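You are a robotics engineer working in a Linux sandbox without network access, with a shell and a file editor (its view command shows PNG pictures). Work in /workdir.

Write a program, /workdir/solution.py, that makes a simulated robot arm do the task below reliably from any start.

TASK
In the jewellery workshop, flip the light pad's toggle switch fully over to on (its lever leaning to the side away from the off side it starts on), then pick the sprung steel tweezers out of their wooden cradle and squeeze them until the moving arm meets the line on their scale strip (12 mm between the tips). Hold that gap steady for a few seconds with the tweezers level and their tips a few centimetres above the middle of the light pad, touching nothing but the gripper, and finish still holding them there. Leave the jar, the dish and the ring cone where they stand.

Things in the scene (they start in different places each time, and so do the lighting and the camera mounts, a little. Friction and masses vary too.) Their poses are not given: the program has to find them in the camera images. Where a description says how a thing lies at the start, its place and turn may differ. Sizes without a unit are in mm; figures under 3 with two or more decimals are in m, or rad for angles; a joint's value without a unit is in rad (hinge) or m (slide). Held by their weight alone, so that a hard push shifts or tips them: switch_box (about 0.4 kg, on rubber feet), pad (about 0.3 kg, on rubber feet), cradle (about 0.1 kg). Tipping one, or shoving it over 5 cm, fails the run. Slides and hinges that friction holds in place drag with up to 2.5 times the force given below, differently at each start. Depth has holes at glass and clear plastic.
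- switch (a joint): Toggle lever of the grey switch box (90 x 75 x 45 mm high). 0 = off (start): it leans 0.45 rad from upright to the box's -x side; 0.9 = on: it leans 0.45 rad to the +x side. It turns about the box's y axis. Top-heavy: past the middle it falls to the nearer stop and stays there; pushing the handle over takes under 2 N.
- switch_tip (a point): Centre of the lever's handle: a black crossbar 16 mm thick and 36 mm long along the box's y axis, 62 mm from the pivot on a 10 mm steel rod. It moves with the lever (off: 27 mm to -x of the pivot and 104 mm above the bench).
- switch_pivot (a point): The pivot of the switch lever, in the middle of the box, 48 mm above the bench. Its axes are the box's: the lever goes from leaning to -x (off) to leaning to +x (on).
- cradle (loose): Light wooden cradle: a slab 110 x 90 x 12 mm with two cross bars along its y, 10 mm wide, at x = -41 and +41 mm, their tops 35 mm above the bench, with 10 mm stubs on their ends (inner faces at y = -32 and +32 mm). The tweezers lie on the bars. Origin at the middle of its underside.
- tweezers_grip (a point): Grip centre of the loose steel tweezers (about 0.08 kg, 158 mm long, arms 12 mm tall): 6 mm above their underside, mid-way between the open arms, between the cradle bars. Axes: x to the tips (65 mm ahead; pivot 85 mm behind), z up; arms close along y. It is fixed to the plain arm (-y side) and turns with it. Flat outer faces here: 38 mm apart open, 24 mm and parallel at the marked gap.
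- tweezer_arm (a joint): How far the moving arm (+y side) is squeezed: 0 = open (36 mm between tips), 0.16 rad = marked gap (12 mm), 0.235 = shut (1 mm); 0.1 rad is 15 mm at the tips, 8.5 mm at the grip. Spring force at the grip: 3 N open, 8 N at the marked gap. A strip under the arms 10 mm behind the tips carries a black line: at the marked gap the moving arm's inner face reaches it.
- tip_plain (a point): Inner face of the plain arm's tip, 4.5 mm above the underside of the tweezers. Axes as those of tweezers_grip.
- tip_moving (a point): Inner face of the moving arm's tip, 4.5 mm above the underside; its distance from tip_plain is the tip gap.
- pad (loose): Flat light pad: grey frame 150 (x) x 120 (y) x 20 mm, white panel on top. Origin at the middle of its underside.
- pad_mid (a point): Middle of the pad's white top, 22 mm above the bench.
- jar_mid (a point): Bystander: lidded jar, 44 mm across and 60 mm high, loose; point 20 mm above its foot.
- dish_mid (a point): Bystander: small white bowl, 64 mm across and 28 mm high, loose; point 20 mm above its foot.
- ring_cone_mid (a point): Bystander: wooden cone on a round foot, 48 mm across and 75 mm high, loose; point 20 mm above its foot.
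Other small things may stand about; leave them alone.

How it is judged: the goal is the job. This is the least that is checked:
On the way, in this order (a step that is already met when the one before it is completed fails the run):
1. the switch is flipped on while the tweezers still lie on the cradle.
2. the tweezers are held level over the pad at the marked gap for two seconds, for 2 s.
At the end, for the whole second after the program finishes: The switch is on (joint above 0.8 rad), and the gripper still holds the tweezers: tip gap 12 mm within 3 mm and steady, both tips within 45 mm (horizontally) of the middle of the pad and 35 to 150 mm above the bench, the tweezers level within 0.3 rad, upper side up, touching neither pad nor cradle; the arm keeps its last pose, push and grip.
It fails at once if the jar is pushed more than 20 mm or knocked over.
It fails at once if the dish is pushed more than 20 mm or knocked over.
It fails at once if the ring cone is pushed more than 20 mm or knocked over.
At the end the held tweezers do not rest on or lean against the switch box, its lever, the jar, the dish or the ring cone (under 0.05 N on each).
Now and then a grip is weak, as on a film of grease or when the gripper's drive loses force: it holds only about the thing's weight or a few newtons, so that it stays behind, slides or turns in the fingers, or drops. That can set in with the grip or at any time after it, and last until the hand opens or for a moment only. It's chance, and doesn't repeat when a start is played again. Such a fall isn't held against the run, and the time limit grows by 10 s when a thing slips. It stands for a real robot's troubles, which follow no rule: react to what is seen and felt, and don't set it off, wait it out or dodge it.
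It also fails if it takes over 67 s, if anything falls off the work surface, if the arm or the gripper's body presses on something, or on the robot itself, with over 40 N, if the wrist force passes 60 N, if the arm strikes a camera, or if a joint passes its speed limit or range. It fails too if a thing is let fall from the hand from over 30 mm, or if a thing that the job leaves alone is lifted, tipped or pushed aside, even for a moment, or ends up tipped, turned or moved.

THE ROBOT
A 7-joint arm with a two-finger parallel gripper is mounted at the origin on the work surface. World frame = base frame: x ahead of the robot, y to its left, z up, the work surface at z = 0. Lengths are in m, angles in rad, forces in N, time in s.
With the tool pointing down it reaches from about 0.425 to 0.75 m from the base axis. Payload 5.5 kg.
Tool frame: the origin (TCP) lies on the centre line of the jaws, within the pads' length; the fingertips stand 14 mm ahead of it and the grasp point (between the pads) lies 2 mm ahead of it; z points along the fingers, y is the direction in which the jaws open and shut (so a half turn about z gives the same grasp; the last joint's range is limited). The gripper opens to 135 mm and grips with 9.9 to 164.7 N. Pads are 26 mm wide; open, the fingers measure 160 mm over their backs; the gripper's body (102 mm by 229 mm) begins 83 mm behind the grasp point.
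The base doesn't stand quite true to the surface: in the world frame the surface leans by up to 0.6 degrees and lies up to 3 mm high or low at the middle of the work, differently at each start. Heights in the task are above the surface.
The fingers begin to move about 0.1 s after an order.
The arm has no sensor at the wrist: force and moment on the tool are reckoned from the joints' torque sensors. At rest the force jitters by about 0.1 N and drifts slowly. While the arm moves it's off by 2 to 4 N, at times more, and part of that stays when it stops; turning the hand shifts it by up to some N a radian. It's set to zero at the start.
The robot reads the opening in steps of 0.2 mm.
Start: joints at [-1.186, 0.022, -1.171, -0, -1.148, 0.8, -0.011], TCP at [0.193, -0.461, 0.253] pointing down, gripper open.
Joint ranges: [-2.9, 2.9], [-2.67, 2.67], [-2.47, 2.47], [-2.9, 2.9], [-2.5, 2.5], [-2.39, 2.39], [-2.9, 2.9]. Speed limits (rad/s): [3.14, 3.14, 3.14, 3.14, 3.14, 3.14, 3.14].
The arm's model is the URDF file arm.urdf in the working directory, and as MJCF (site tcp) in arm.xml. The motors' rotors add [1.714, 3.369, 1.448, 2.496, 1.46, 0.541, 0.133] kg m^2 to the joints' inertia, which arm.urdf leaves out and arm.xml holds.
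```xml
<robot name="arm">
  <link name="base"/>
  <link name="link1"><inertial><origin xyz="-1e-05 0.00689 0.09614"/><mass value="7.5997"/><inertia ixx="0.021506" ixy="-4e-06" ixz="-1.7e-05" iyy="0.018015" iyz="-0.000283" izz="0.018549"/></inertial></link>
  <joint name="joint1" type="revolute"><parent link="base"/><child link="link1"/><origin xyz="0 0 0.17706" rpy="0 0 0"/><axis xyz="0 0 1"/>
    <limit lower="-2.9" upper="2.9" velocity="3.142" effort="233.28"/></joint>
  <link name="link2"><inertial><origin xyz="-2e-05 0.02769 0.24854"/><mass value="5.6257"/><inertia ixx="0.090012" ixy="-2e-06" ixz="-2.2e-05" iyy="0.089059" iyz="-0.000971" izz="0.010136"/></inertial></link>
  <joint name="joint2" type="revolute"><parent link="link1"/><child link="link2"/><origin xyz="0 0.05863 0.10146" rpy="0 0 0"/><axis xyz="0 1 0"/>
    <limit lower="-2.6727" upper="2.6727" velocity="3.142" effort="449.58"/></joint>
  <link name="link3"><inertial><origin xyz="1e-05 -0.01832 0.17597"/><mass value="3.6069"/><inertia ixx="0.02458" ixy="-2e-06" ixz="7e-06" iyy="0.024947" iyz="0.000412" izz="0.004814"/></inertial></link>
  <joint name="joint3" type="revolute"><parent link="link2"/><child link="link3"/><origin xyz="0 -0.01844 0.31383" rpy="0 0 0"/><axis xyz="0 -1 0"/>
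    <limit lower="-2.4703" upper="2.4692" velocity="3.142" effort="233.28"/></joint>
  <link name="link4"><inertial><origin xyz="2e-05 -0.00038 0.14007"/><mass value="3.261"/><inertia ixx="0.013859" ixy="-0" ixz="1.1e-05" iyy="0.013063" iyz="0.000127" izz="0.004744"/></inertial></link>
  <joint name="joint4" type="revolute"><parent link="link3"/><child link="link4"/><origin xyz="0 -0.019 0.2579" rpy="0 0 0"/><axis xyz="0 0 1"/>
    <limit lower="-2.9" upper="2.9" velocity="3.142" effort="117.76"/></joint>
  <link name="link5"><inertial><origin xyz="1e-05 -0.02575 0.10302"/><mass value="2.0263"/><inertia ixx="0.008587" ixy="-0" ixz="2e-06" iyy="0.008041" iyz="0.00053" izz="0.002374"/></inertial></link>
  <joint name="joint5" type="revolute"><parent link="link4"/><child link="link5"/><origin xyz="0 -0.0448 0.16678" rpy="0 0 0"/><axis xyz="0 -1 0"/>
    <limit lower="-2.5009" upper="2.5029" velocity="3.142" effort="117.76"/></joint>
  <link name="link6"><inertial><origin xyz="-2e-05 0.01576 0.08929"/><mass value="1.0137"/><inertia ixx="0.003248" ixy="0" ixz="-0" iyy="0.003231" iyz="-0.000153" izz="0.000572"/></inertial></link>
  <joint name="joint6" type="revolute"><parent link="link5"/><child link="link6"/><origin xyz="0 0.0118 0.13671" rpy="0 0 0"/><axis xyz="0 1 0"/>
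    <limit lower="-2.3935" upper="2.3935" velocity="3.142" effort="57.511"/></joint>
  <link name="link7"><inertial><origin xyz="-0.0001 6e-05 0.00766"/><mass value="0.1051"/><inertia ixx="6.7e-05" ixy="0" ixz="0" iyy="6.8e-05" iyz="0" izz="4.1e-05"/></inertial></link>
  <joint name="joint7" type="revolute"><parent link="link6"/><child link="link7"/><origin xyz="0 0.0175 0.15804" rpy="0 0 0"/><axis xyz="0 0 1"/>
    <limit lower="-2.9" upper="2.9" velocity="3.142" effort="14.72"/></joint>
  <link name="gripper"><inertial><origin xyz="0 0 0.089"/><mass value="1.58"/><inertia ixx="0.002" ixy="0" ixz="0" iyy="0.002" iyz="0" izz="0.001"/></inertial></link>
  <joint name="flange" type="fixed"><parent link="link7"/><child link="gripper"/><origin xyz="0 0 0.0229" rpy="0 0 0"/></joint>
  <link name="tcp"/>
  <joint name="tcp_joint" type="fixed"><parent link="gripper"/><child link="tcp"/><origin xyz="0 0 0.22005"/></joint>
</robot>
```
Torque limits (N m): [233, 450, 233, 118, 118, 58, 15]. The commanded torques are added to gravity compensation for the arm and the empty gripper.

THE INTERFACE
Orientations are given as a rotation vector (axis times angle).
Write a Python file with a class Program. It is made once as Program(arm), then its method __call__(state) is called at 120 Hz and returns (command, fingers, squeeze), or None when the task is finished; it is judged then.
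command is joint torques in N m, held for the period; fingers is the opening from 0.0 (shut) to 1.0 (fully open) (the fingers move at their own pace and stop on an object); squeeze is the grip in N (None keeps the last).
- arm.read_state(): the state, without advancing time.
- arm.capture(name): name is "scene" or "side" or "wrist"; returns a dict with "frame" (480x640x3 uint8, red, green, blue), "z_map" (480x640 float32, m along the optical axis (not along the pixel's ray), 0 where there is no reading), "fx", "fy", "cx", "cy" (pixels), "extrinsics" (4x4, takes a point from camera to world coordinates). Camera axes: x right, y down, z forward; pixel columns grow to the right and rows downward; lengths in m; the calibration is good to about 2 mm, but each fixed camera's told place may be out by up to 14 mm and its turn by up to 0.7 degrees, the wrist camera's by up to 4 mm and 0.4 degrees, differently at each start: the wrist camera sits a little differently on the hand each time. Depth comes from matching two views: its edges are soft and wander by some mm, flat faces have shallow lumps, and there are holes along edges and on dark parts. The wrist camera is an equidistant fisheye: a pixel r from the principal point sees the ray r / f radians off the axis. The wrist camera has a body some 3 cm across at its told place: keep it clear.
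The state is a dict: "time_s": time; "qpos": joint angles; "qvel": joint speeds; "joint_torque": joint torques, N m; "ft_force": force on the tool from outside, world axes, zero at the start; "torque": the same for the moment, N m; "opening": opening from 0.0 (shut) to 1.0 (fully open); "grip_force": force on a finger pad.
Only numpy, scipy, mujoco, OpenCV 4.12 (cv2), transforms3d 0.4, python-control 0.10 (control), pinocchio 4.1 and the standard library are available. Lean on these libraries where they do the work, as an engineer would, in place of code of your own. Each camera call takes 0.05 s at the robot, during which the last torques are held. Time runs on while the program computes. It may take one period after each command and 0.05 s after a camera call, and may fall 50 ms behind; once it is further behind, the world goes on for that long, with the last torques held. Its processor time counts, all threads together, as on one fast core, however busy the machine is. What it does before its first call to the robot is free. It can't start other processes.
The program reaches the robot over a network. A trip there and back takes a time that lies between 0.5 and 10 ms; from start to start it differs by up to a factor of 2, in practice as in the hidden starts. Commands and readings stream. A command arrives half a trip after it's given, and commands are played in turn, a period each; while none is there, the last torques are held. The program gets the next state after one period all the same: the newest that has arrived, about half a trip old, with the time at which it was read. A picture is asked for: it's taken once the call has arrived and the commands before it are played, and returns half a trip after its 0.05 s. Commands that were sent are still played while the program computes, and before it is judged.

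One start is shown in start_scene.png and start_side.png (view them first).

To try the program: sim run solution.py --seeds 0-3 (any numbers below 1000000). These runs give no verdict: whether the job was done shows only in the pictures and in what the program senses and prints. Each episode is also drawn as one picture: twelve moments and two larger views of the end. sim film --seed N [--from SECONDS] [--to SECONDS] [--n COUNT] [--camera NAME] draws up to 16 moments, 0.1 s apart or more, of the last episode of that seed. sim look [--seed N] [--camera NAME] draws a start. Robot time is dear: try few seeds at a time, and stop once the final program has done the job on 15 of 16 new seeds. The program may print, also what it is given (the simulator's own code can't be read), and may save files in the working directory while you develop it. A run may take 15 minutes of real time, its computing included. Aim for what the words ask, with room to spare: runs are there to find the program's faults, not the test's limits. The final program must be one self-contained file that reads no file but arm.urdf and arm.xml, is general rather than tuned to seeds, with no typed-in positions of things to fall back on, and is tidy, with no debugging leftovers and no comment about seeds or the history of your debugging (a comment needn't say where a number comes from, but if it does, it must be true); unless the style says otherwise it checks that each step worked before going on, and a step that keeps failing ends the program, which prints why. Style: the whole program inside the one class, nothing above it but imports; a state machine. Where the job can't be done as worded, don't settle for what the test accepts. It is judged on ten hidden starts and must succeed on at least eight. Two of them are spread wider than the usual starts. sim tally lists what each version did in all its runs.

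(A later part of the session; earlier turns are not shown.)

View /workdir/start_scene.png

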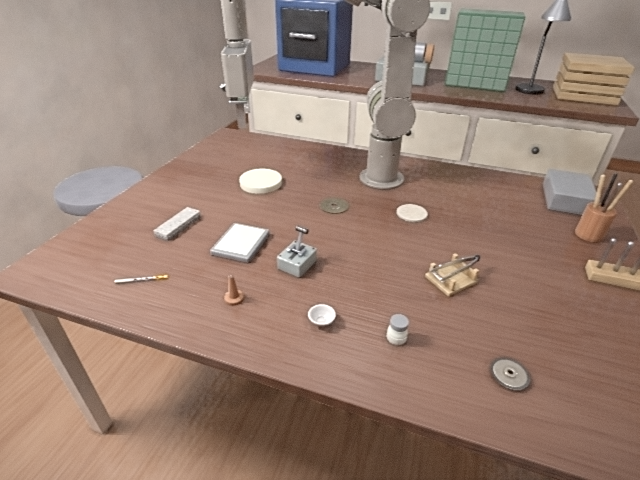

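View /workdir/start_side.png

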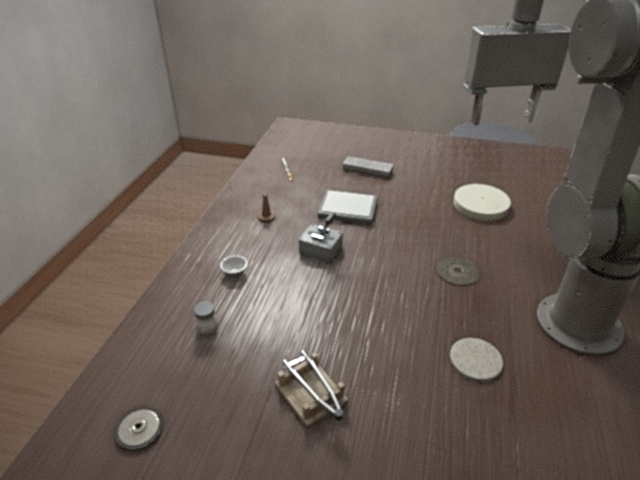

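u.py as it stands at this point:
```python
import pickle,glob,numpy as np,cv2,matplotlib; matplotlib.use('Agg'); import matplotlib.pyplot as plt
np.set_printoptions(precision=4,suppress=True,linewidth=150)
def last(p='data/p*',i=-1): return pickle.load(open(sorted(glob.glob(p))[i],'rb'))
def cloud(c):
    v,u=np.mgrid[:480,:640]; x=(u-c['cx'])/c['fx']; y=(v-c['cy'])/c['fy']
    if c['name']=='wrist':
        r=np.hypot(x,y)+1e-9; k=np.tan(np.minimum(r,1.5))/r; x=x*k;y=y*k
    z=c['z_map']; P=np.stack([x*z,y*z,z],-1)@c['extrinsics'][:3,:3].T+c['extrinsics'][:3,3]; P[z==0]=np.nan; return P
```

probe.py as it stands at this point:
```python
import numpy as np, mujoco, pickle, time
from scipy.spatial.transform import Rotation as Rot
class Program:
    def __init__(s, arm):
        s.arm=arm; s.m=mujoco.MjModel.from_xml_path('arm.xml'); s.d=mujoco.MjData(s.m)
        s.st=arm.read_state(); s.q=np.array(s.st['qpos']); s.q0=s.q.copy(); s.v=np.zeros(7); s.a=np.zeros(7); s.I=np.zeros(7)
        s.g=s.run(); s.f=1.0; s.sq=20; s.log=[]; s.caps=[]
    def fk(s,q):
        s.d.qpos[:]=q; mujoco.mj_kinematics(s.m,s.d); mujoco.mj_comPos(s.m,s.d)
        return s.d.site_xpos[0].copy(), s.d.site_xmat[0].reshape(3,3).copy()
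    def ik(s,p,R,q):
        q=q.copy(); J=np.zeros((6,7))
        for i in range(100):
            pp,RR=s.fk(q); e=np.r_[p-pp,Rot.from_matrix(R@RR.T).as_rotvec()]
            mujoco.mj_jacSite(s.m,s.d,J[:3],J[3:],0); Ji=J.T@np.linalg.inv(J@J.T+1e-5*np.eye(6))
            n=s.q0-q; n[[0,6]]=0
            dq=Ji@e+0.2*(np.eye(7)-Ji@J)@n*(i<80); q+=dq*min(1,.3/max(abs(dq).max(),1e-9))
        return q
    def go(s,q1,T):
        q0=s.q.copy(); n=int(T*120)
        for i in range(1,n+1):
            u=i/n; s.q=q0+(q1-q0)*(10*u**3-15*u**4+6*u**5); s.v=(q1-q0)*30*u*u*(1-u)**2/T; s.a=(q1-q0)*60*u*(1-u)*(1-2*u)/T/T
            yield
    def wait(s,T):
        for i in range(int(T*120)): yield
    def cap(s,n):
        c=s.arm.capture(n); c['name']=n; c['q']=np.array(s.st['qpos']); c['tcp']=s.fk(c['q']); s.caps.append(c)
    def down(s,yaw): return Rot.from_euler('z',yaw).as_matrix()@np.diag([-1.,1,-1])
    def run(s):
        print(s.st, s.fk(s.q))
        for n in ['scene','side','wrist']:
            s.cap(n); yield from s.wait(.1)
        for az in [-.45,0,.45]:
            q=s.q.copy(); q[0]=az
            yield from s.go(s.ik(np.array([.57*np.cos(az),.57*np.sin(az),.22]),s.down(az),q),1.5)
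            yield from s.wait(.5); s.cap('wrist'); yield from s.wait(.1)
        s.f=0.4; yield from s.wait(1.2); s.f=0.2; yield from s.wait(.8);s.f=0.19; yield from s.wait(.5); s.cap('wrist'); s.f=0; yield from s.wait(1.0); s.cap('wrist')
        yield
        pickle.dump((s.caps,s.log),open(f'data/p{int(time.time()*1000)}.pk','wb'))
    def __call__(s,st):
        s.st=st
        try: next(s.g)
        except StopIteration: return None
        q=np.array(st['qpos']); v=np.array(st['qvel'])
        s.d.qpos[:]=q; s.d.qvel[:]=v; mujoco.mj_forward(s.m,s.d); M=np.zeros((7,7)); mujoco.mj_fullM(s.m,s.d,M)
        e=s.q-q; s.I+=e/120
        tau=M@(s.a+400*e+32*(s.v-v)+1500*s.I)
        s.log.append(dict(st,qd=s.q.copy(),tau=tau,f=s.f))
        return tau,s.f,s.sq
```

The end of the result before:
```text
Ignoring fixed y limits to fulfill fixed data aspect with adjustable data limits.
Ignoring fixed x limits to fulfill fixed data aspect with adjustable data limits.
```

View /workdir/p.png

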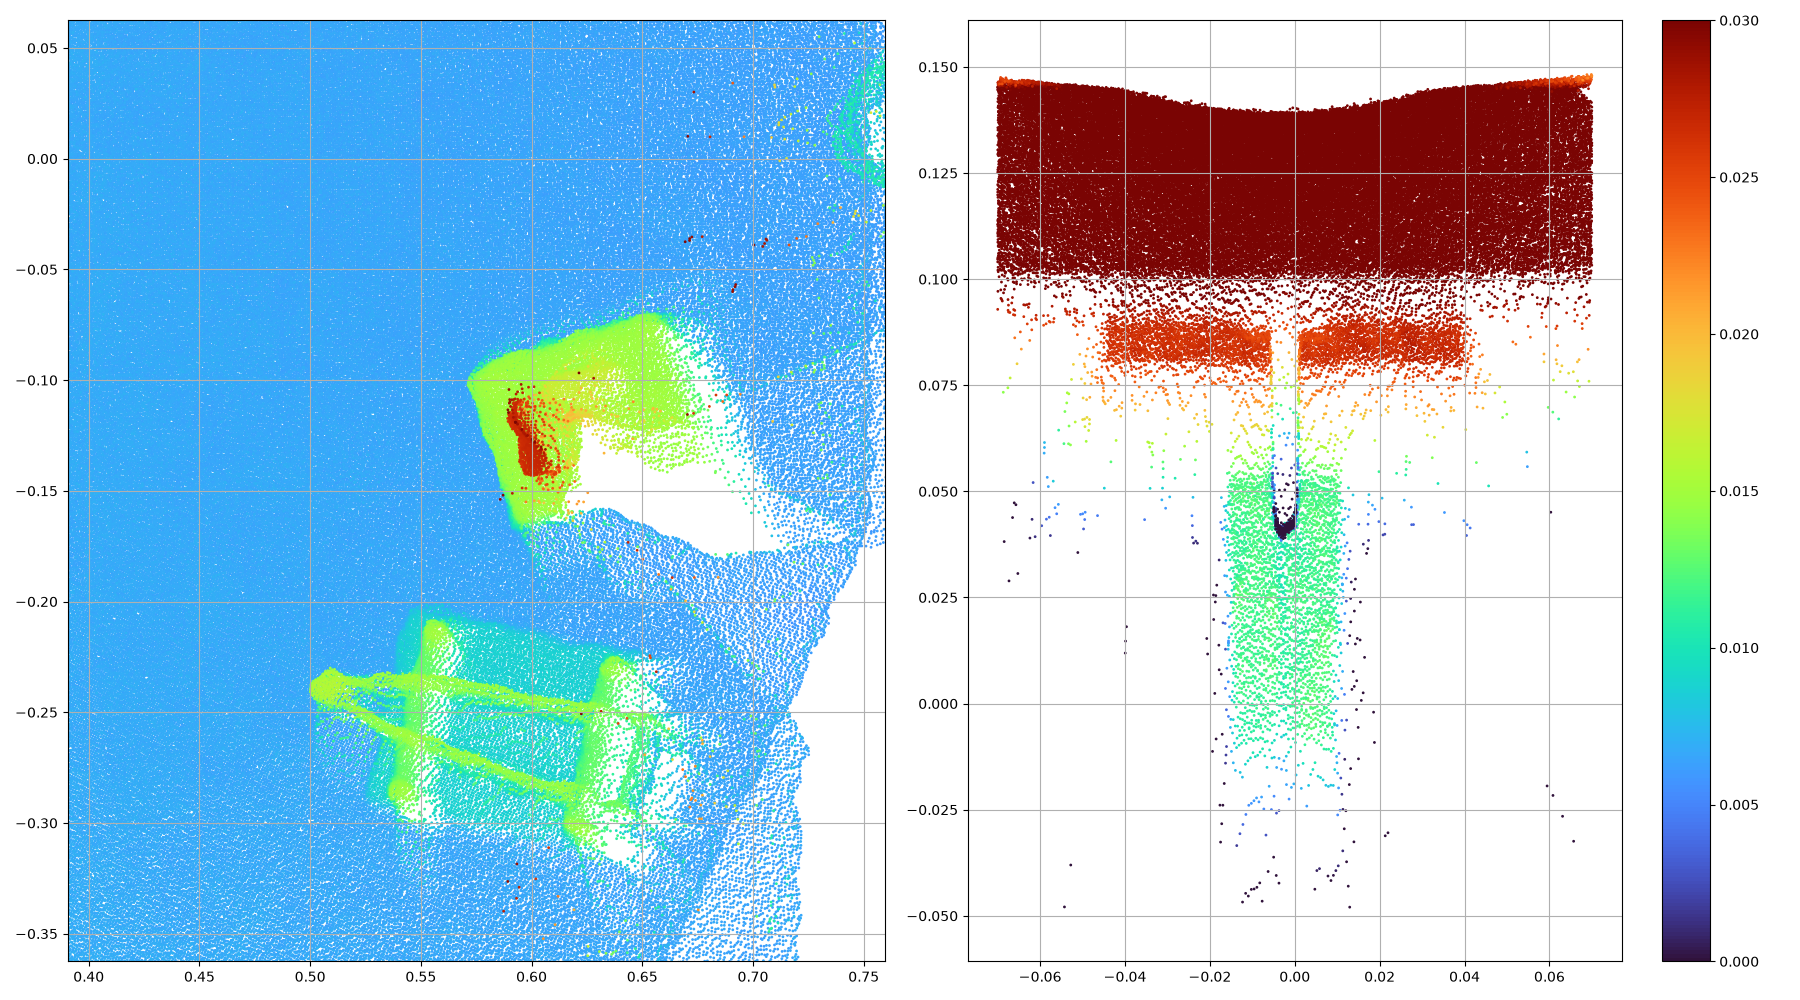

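```bash
cd /workdir; python - <<'E'
s=open('probe.py').read()
a=s.index("        print(s.st"); b=s.index("        yield\n        pickle")
s=s[:a]+'''        def to(p,yaw,T):
            q=s.q.copy(); q[0]=np.arctan2(p[1],p[0]); yield from s.go(s.ik(np.array(p),s.down(yaw),q),T)
        def shot():
            yield from s.wait(.4); s.cap('wrist'); yield from s.wait(.1)
        s.f=0
        y=-.237; d=np.array([np.cos(y),np.sin(y),0]); g=np.array([.592,-.2567,0]); Z=np.array([0,0,1.])
        yield from to(g+.07*d+.14*Z,y,1.8); yield from shot()
        yield from to(g+.09*d+.08*Z,y,.8); yield from shot()
        s.f=.45
        yield from to(g+.10*Z,y,.8); yield from shot()
        yield from to(g+.044*Z,y,1); yield from shot()
        s.sq=20
        for w in np.linspace(60,24,180): s.f=w/135; yield
        yield from shot()
        yield from to(g+.10*Z,y,1); yield from shot()
        s.sq=60
        yield from s.wait(.5)
        for n in ['scene','side']: s.cap(n); yield
'''+s[b:]
s=s.replace("1500*s.I)","1500*s.I)+np.array([11,28,14,6,5,4.5,.9])*np.tanh(s.v/.004)")
open('probe.py','w').write(s)
E
sim run probe.py --seeds 1; python - <<'E'
from u import *
caps,log=last()
rows=[]
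for c in caps[:6]:
    P=cloud(c); h=cv2.applyColorMap(np.clip((np.nan_to_num(P[...,2])+.02)/.13*255,0,255).astype('uint8'),cv2.COLORMAP_TURBO); h[c['z_map']==0]=0
    rows.append(np.hstack([c['frame'][:400,100:540,::-1],h[:400,100:540]]))
cv2.imwrite('m.png',np.hstack([np.vstack(rows[:3]),np.vstack(rows[3:])]))
t=np.array([l['time_s'] for l in log]); g=lambda k:np.array([l[k] for l in log])
f,a=plt.subplots(6,figsize=(14,14)); a[0].plot(t,g('qd')-g('qpos'));a[0].legend(range(1,8));a[1].plot(t,g('tau'));a[2].plot(t,g('ft_force'));a[3].plot(t,g('opening')*135,t,g('f')*135);a[3].set_ylim(20,45);a[4].plot(t,g('grip_force'));a[5].plot(t,g('torque'));plt.savefig('p.png')
E
```

View /workdir/m.png

View /workdir/p.png

```text
seed 1: ran (12.27 s, 0.05 s of it while the program computed)
  peaks (forces smoothed over 0.04 s; joint_speed as a share of its limit): {'wrist_N': 17.08, 'joint_speed': 0.26}
seed 1 drawn, picture: /workdir/pics/film_2_1.png
1 run
```

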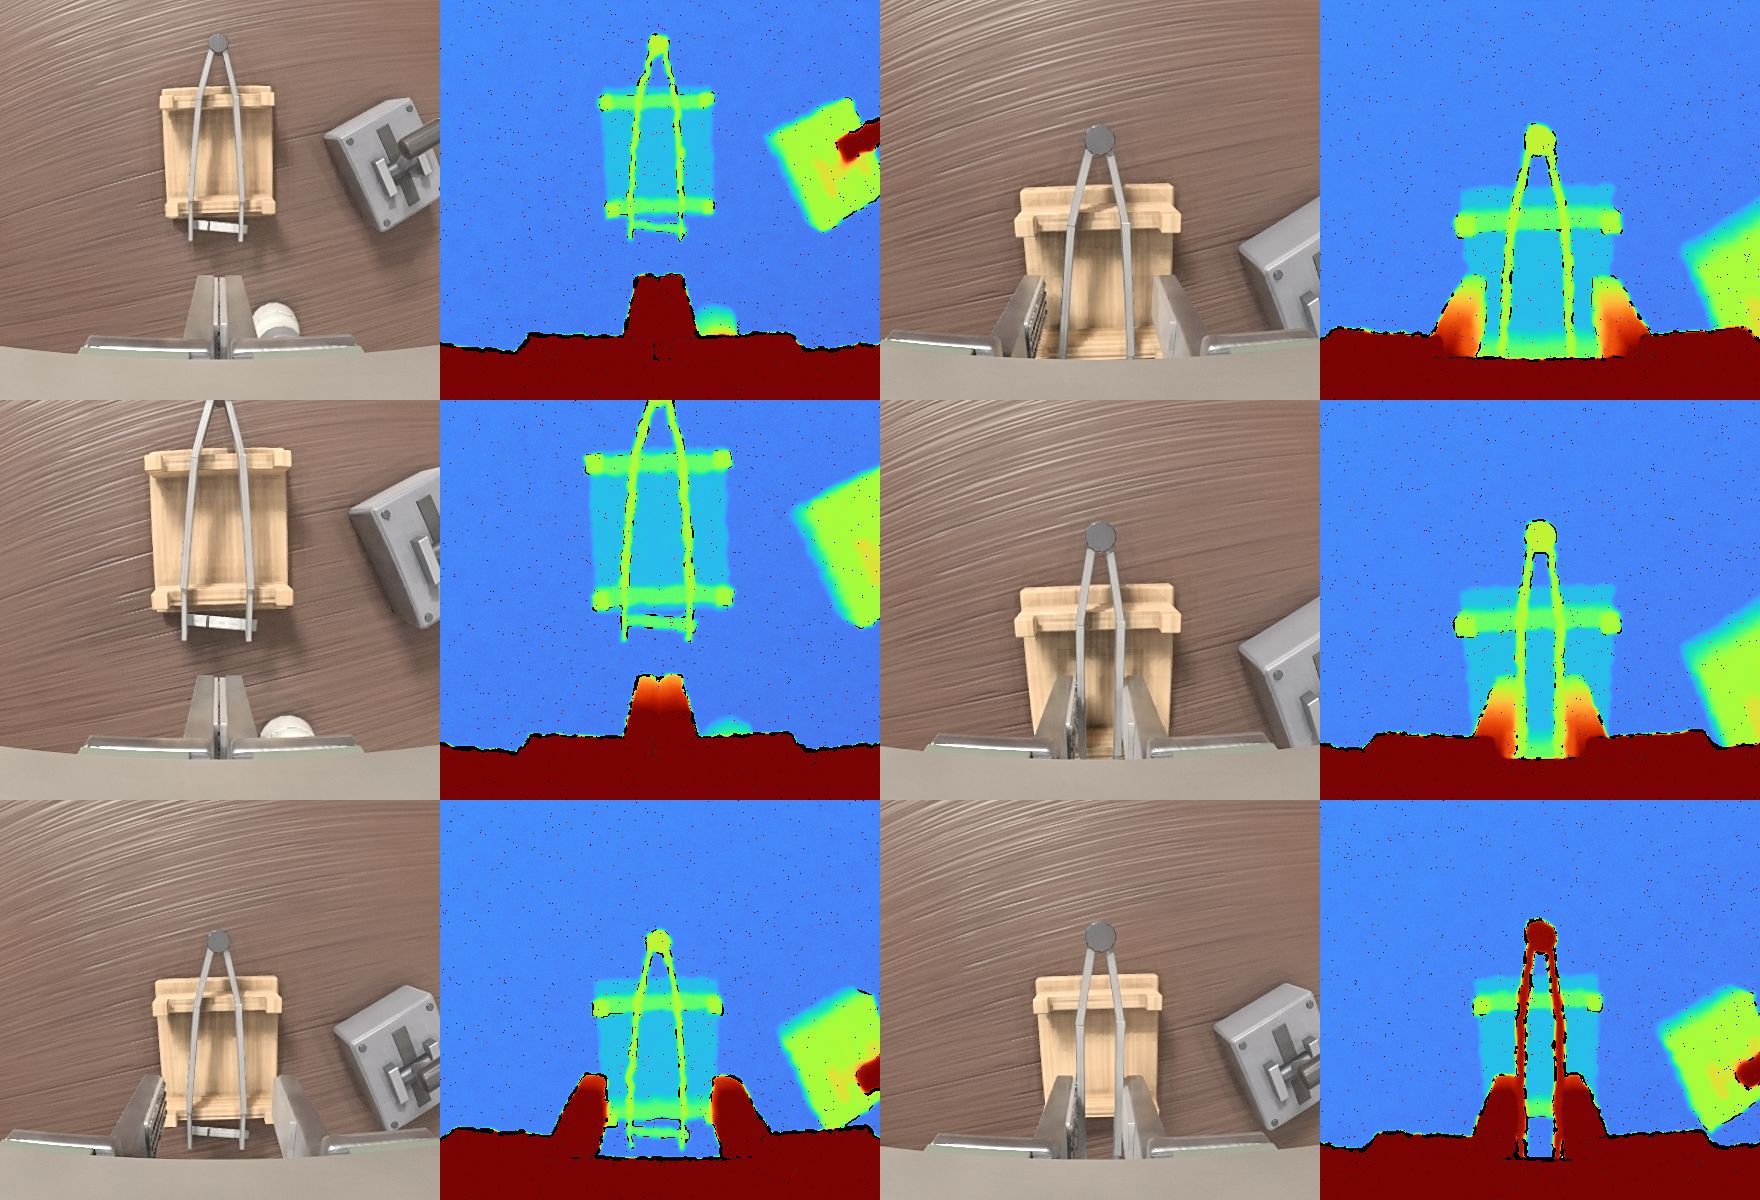

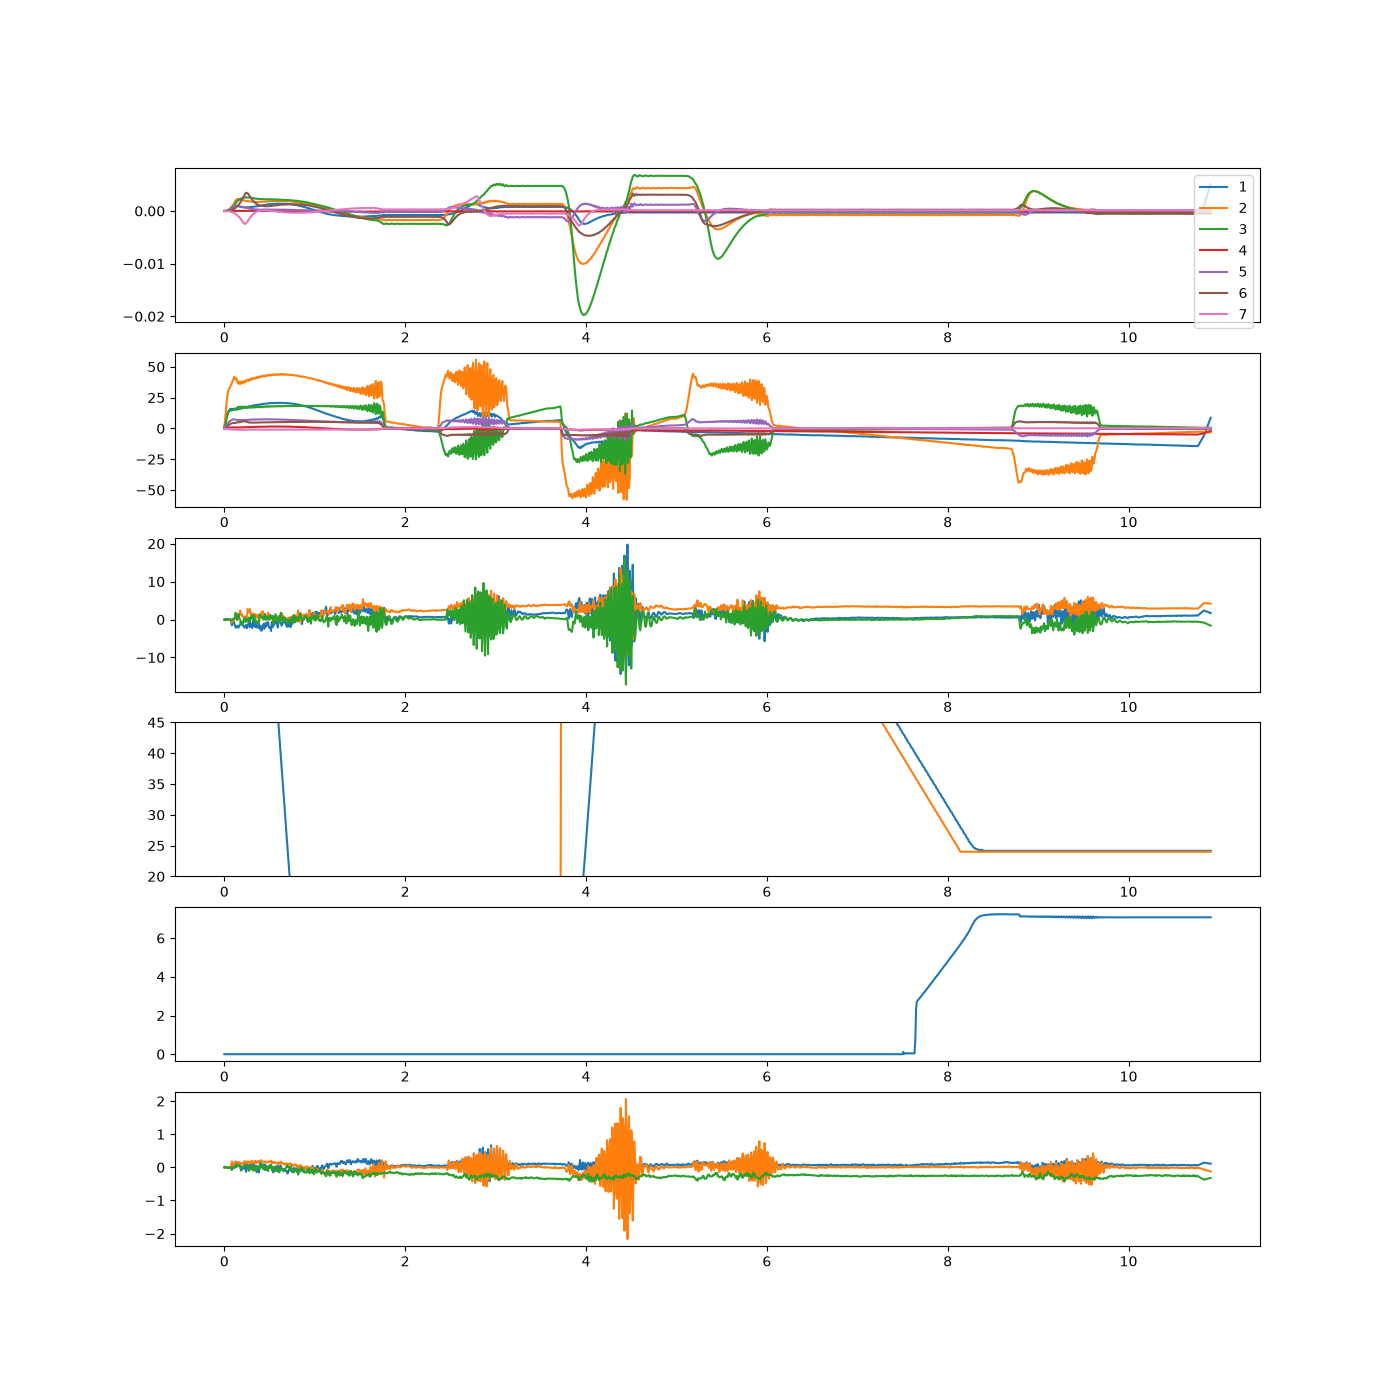

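```bash
cd /workdir; python - <<'E'
from u import *
import mujoco
from scipy.ndimage import gaussian_filter1d as gf
m=mujoco.MjModel.from_xml_path('arm.xml'); d=mujoco.MjData(m)
f,a=plt.subplots(2,4,figsize=(18,9));a=a.ravel()
for k in (0,1):
  caps,log=last(i=k); g=lambda k:np.array([l[k] for l in log]); t=g('time_s')
  G=[]
  for q in g('qpos'): d.qpos[:]=q; mujoco.mj_forward(m,d); G.append(d.qfrc_bias.copy())
  G=np.array(G); v=gf(g('qvel'),3,axis=0); acc=np.gradient(v,axis=0)*120
  F=gf(np.roll(g('tau'),2,0)+G-g('joint_torque'),3,axis=0)-acc*m.dof_armature
  for j in range(7): a[j].scatter(v[:,j],F[:,j],s=3,c=abs(G[:,j]),cmap='turbo'); a[j].grid(True)
a[7].plot(t[490:540],g('qvel')[490:540],'.-'); M=np.zeros((7,7));mujoco.mj_fullM(m,d,M);print(M, np.unique(np.diff(t).round(4)), g('opening')[-1]*135, log[-1]['qpos'],G[-1])
plt.tight_layout();plt.savefig('p.png')
# colour ortho views
f,a=plt.subplots(4,2,figsize=(20,14))
for i,k in enumerate([0,1,3,5]):
  c=caps[k]; P=(cloud(c).reshape(-1,3)-c['tcp'][0])@c['tcp'][1]; Z=cloud(c).reshape(-1,3)[:,2]; zt=[.049,.049,.049,.105][i]
  s=(Z>zt-.02)&(Z<zt+.01)&(abs(P[:,1])<.05); o=np.argsort(Z[s])
  a[i,0].scatter(-P[s,0][o],P[s,1][o],c=Z[s][o],s=6,cmap='turbo',vmin=zt-.015,vmax=zt+.005);a[i,0].set_aspect(1);a[i,0].grid()
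  x0=[-.07,-.09,0,0][i]
  X,Y=np.meshgrid(np.arange(-.1,.085,.0002)+x0,np.arange(-.04,.04,.0002)); W=np.stack([-X,Y,0*X+c['tcp'][0][2]-zt],-1)@c['tcp'][1].T+c['tcp'][0]
  C=(W-c['extrinsics'][:3,3])@c['extrinsics'][:3,:3]; r=np.hypot(C[...,0],C[...,1]); kk=np.arctan2(r,C[...,2])/r*c['fx']
  a[i,1].imshow(cv2.remap(c['frame'],(C[...,0]*kk+c['cx']).astype('f'),(C[...,1]*kk+c['cy']).astype('f'),cv2.INTER_CUBIC),origin='lower',extent=[-100,85,-40,40]);a[i,1].grid(alpha=.3);a[i,1].minorticks_on()
  print(np.nanmedian(Z[Z<.01]), np.percentile(Z[s],[50,80,90,95,99]))
plt.tight_layout();plt.savefig('m.png')
E
```

View /workdir/m.png

View /workdir/p.png

```text
[[ 5.0554 -0.1319  0.0039  0.6408  0.0035  0.003  -0.001 ]
 [-0.1319  7.8159 -2.481   0.121  -0.2239  0.0123  0.    ]
 [ 0.0039 -2.481   3.5445 -0.0919  0.4477 -0.165   0.    ]
 [ 0.6408  0.121  -0.0919  2.8134 -0.0121 -0.0007 -0.0001]
 [ 0.0035 -0.2239  0.4477 -0.0121  1.7792 -0.1853  0.    ]
 [ 0.003   0.0123 -0.165  -0.0007 -0.1853  0.6724 -0.    ]
 [-0.001   0.      0.     -0.0001  0.     -0.      0.134 ]] [0.0083 0.0084 0.0666 0.0667 0.075 ] 24.14937851435336 [-0.423   0.427  -1.0545  0.0001 -0.9192  0.7411 -0.1811] [  0.     -62.7718  42.3132  -1.8341   3.8243   0.0007  -0.    ]
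0.0011276125231491907 [0.0378 0.0454 0.047  0.0485 0.0517]
0.0009830193974826318 [0.038  0.0459 0.0473 0.0479 0.0489]
0.0017768840073090347 [0.0418 0.0479 0.0502 0.052  0.0576]
0.001744177029811611 [0.1039 0.1067 0.1082 0.1112 0.1141]
```

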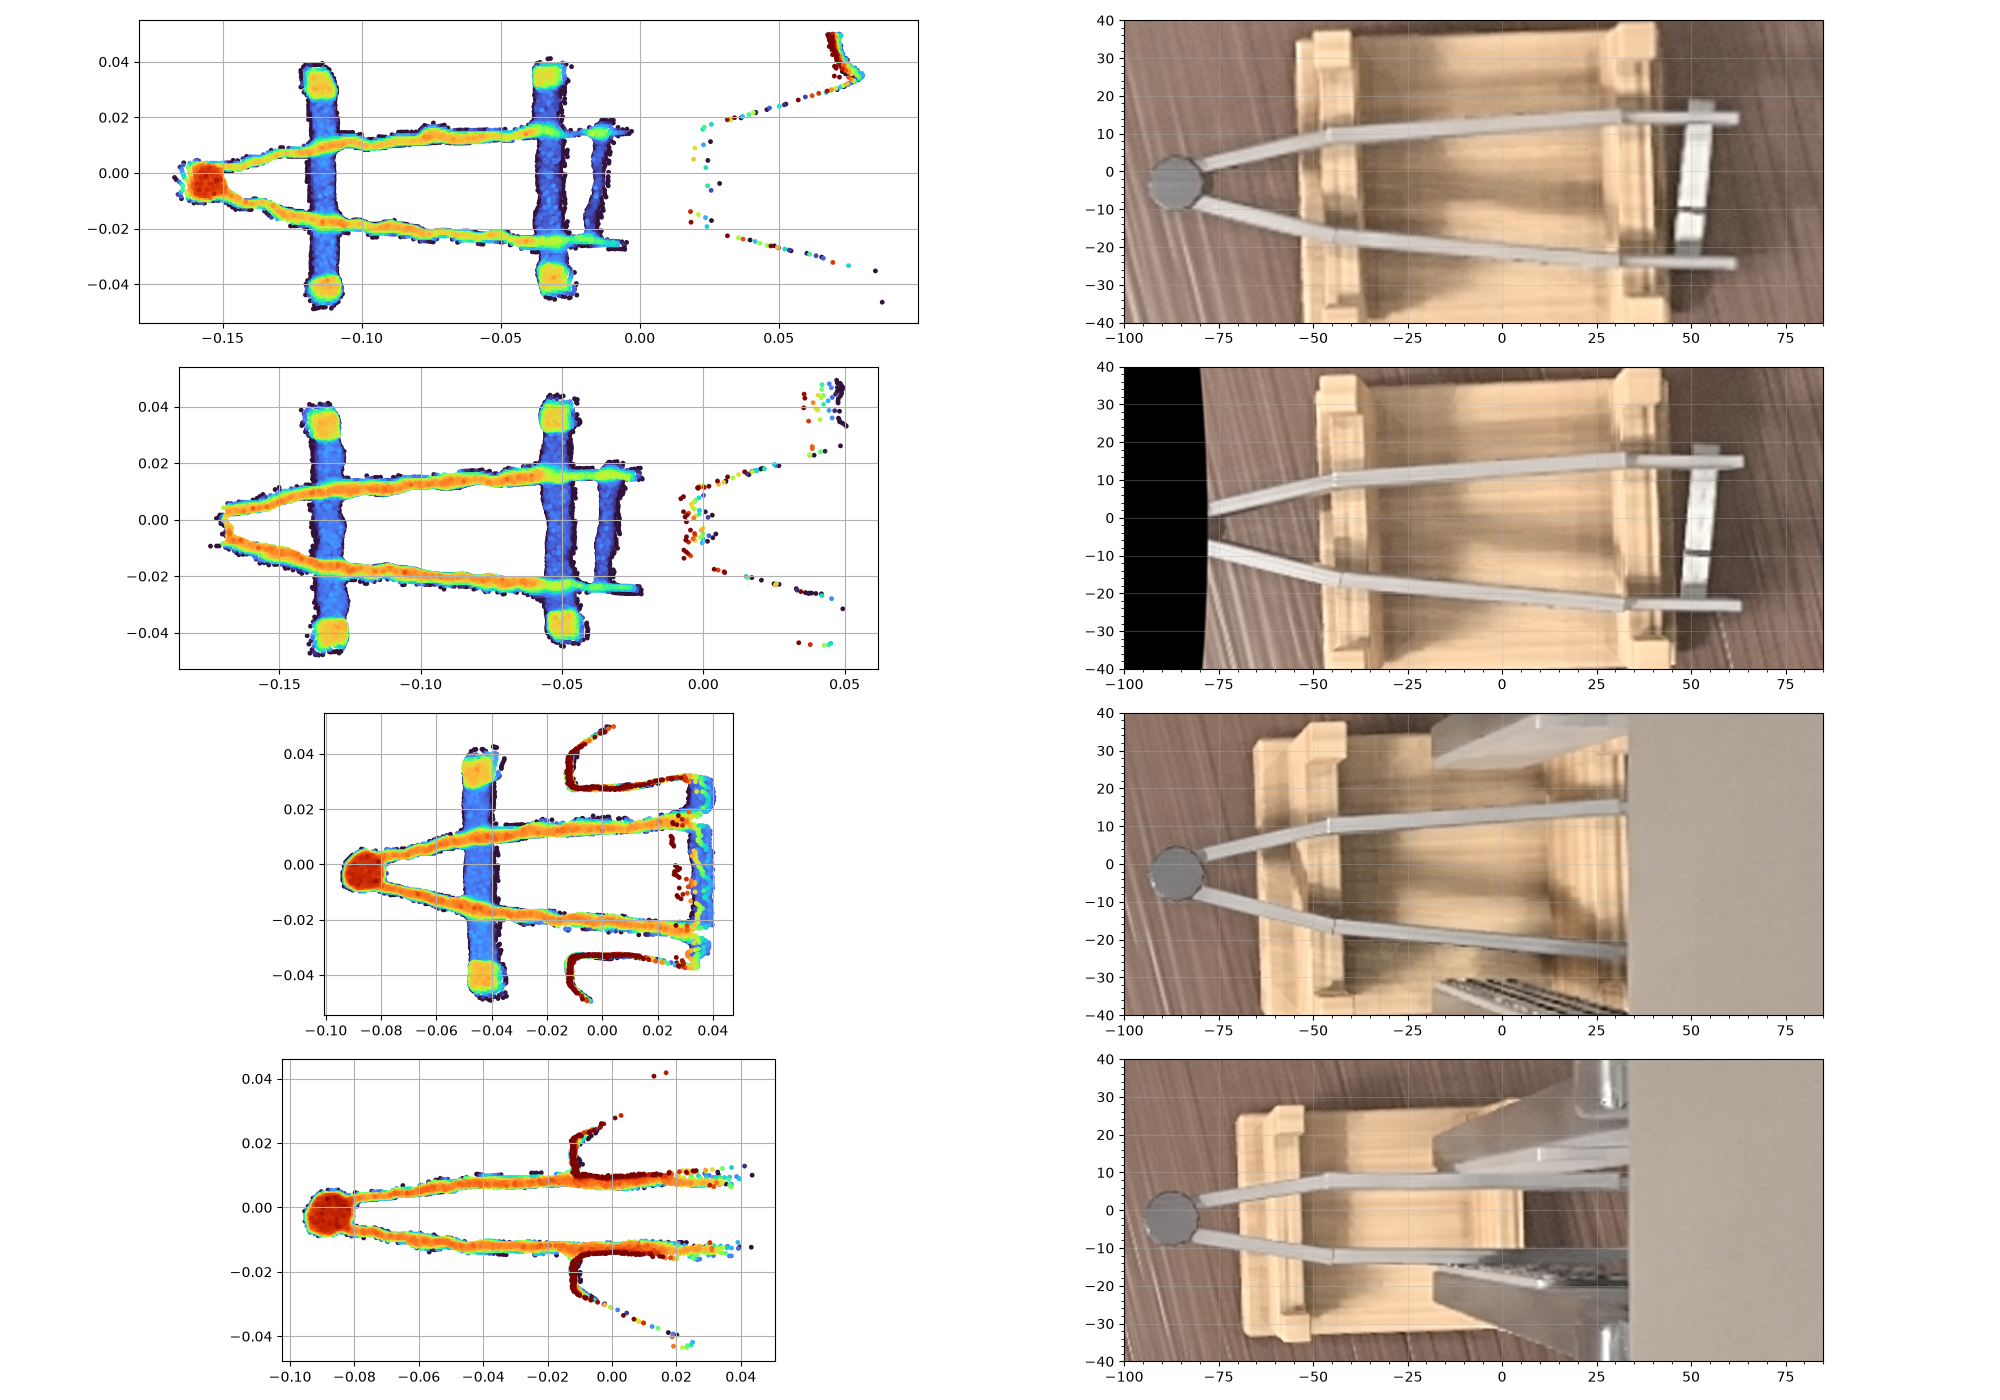

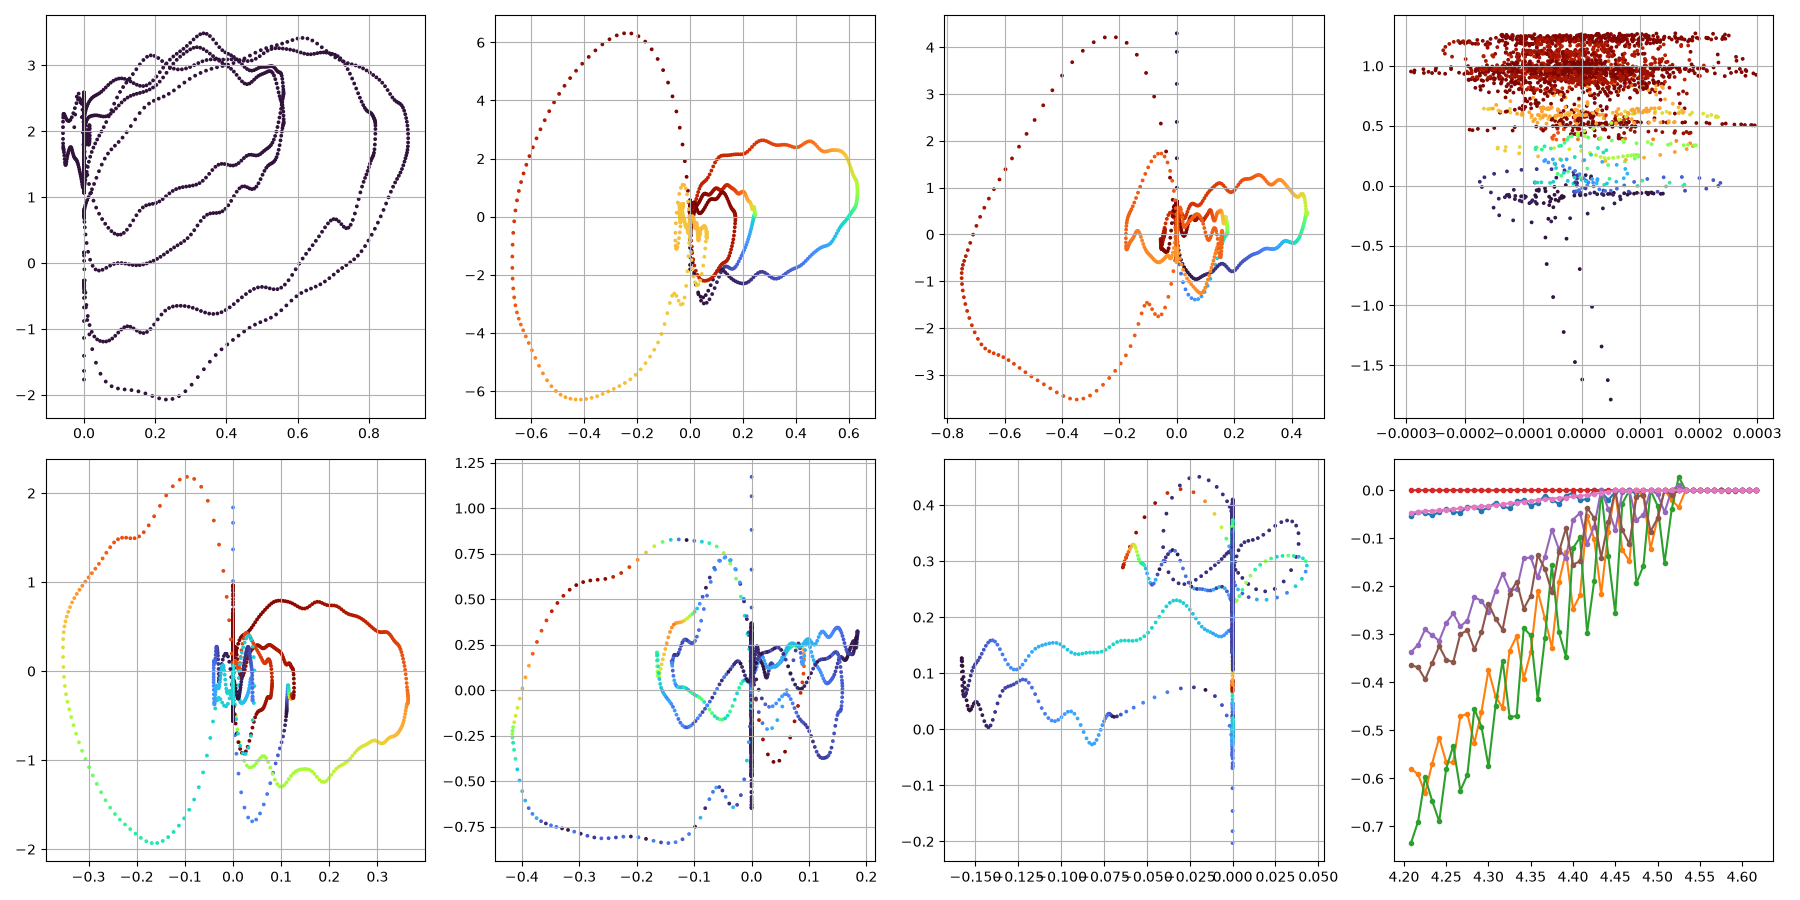

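```bash
cd /workdir; cat > fr.py <<'E'
from u import *
import mujoco,sys
from scipy.ndimage import gaussian_filter1d as gf
m=mujoco.MjModel.from_xml_path('arm.xml'); d=mujoco.MjData(m)
def fric(log):
  g=lambda k:np.array([l[k] for l in log]); t=g('time_s')
  v=gf(g('qvel'),3,axis=0); acc=np.gradient(v,axis=0)*120; G=[];T=[]
  for q,vv,aa in zip(g('qpos'),v,acc):
    d.qpos[:]=q; d.qvel[:]=0; mujoco.mj_forward(m,d); G.append(d.qfrc_bias.copy()); d.qvel[:]=vv; d.qacc[:]=aa; mujoco.mj_inverse(m,d); T.append(d.qfrc_inverse-G[-1])
  return v,gf(np.roll(g('tau'),2,0),3,axis=0)-np.array(T),np.array(G)
if __name__=='__main__':
  f,a=plt.subplots(2,4,figsize=(18,9));a=a.ravel()
  for k in (0,1):
    v,F,G=fric(last(i=k)[1])
    for j in range(7): a[j].scatter(v[:,j],F[:,j],s=3,c=abs(G[:,j]),cmap='turbo'); a[j].grid(True)
  plt.tight_layout();plt.savefig('p.png')
E
python fr.py
```

View /workdir/p.png

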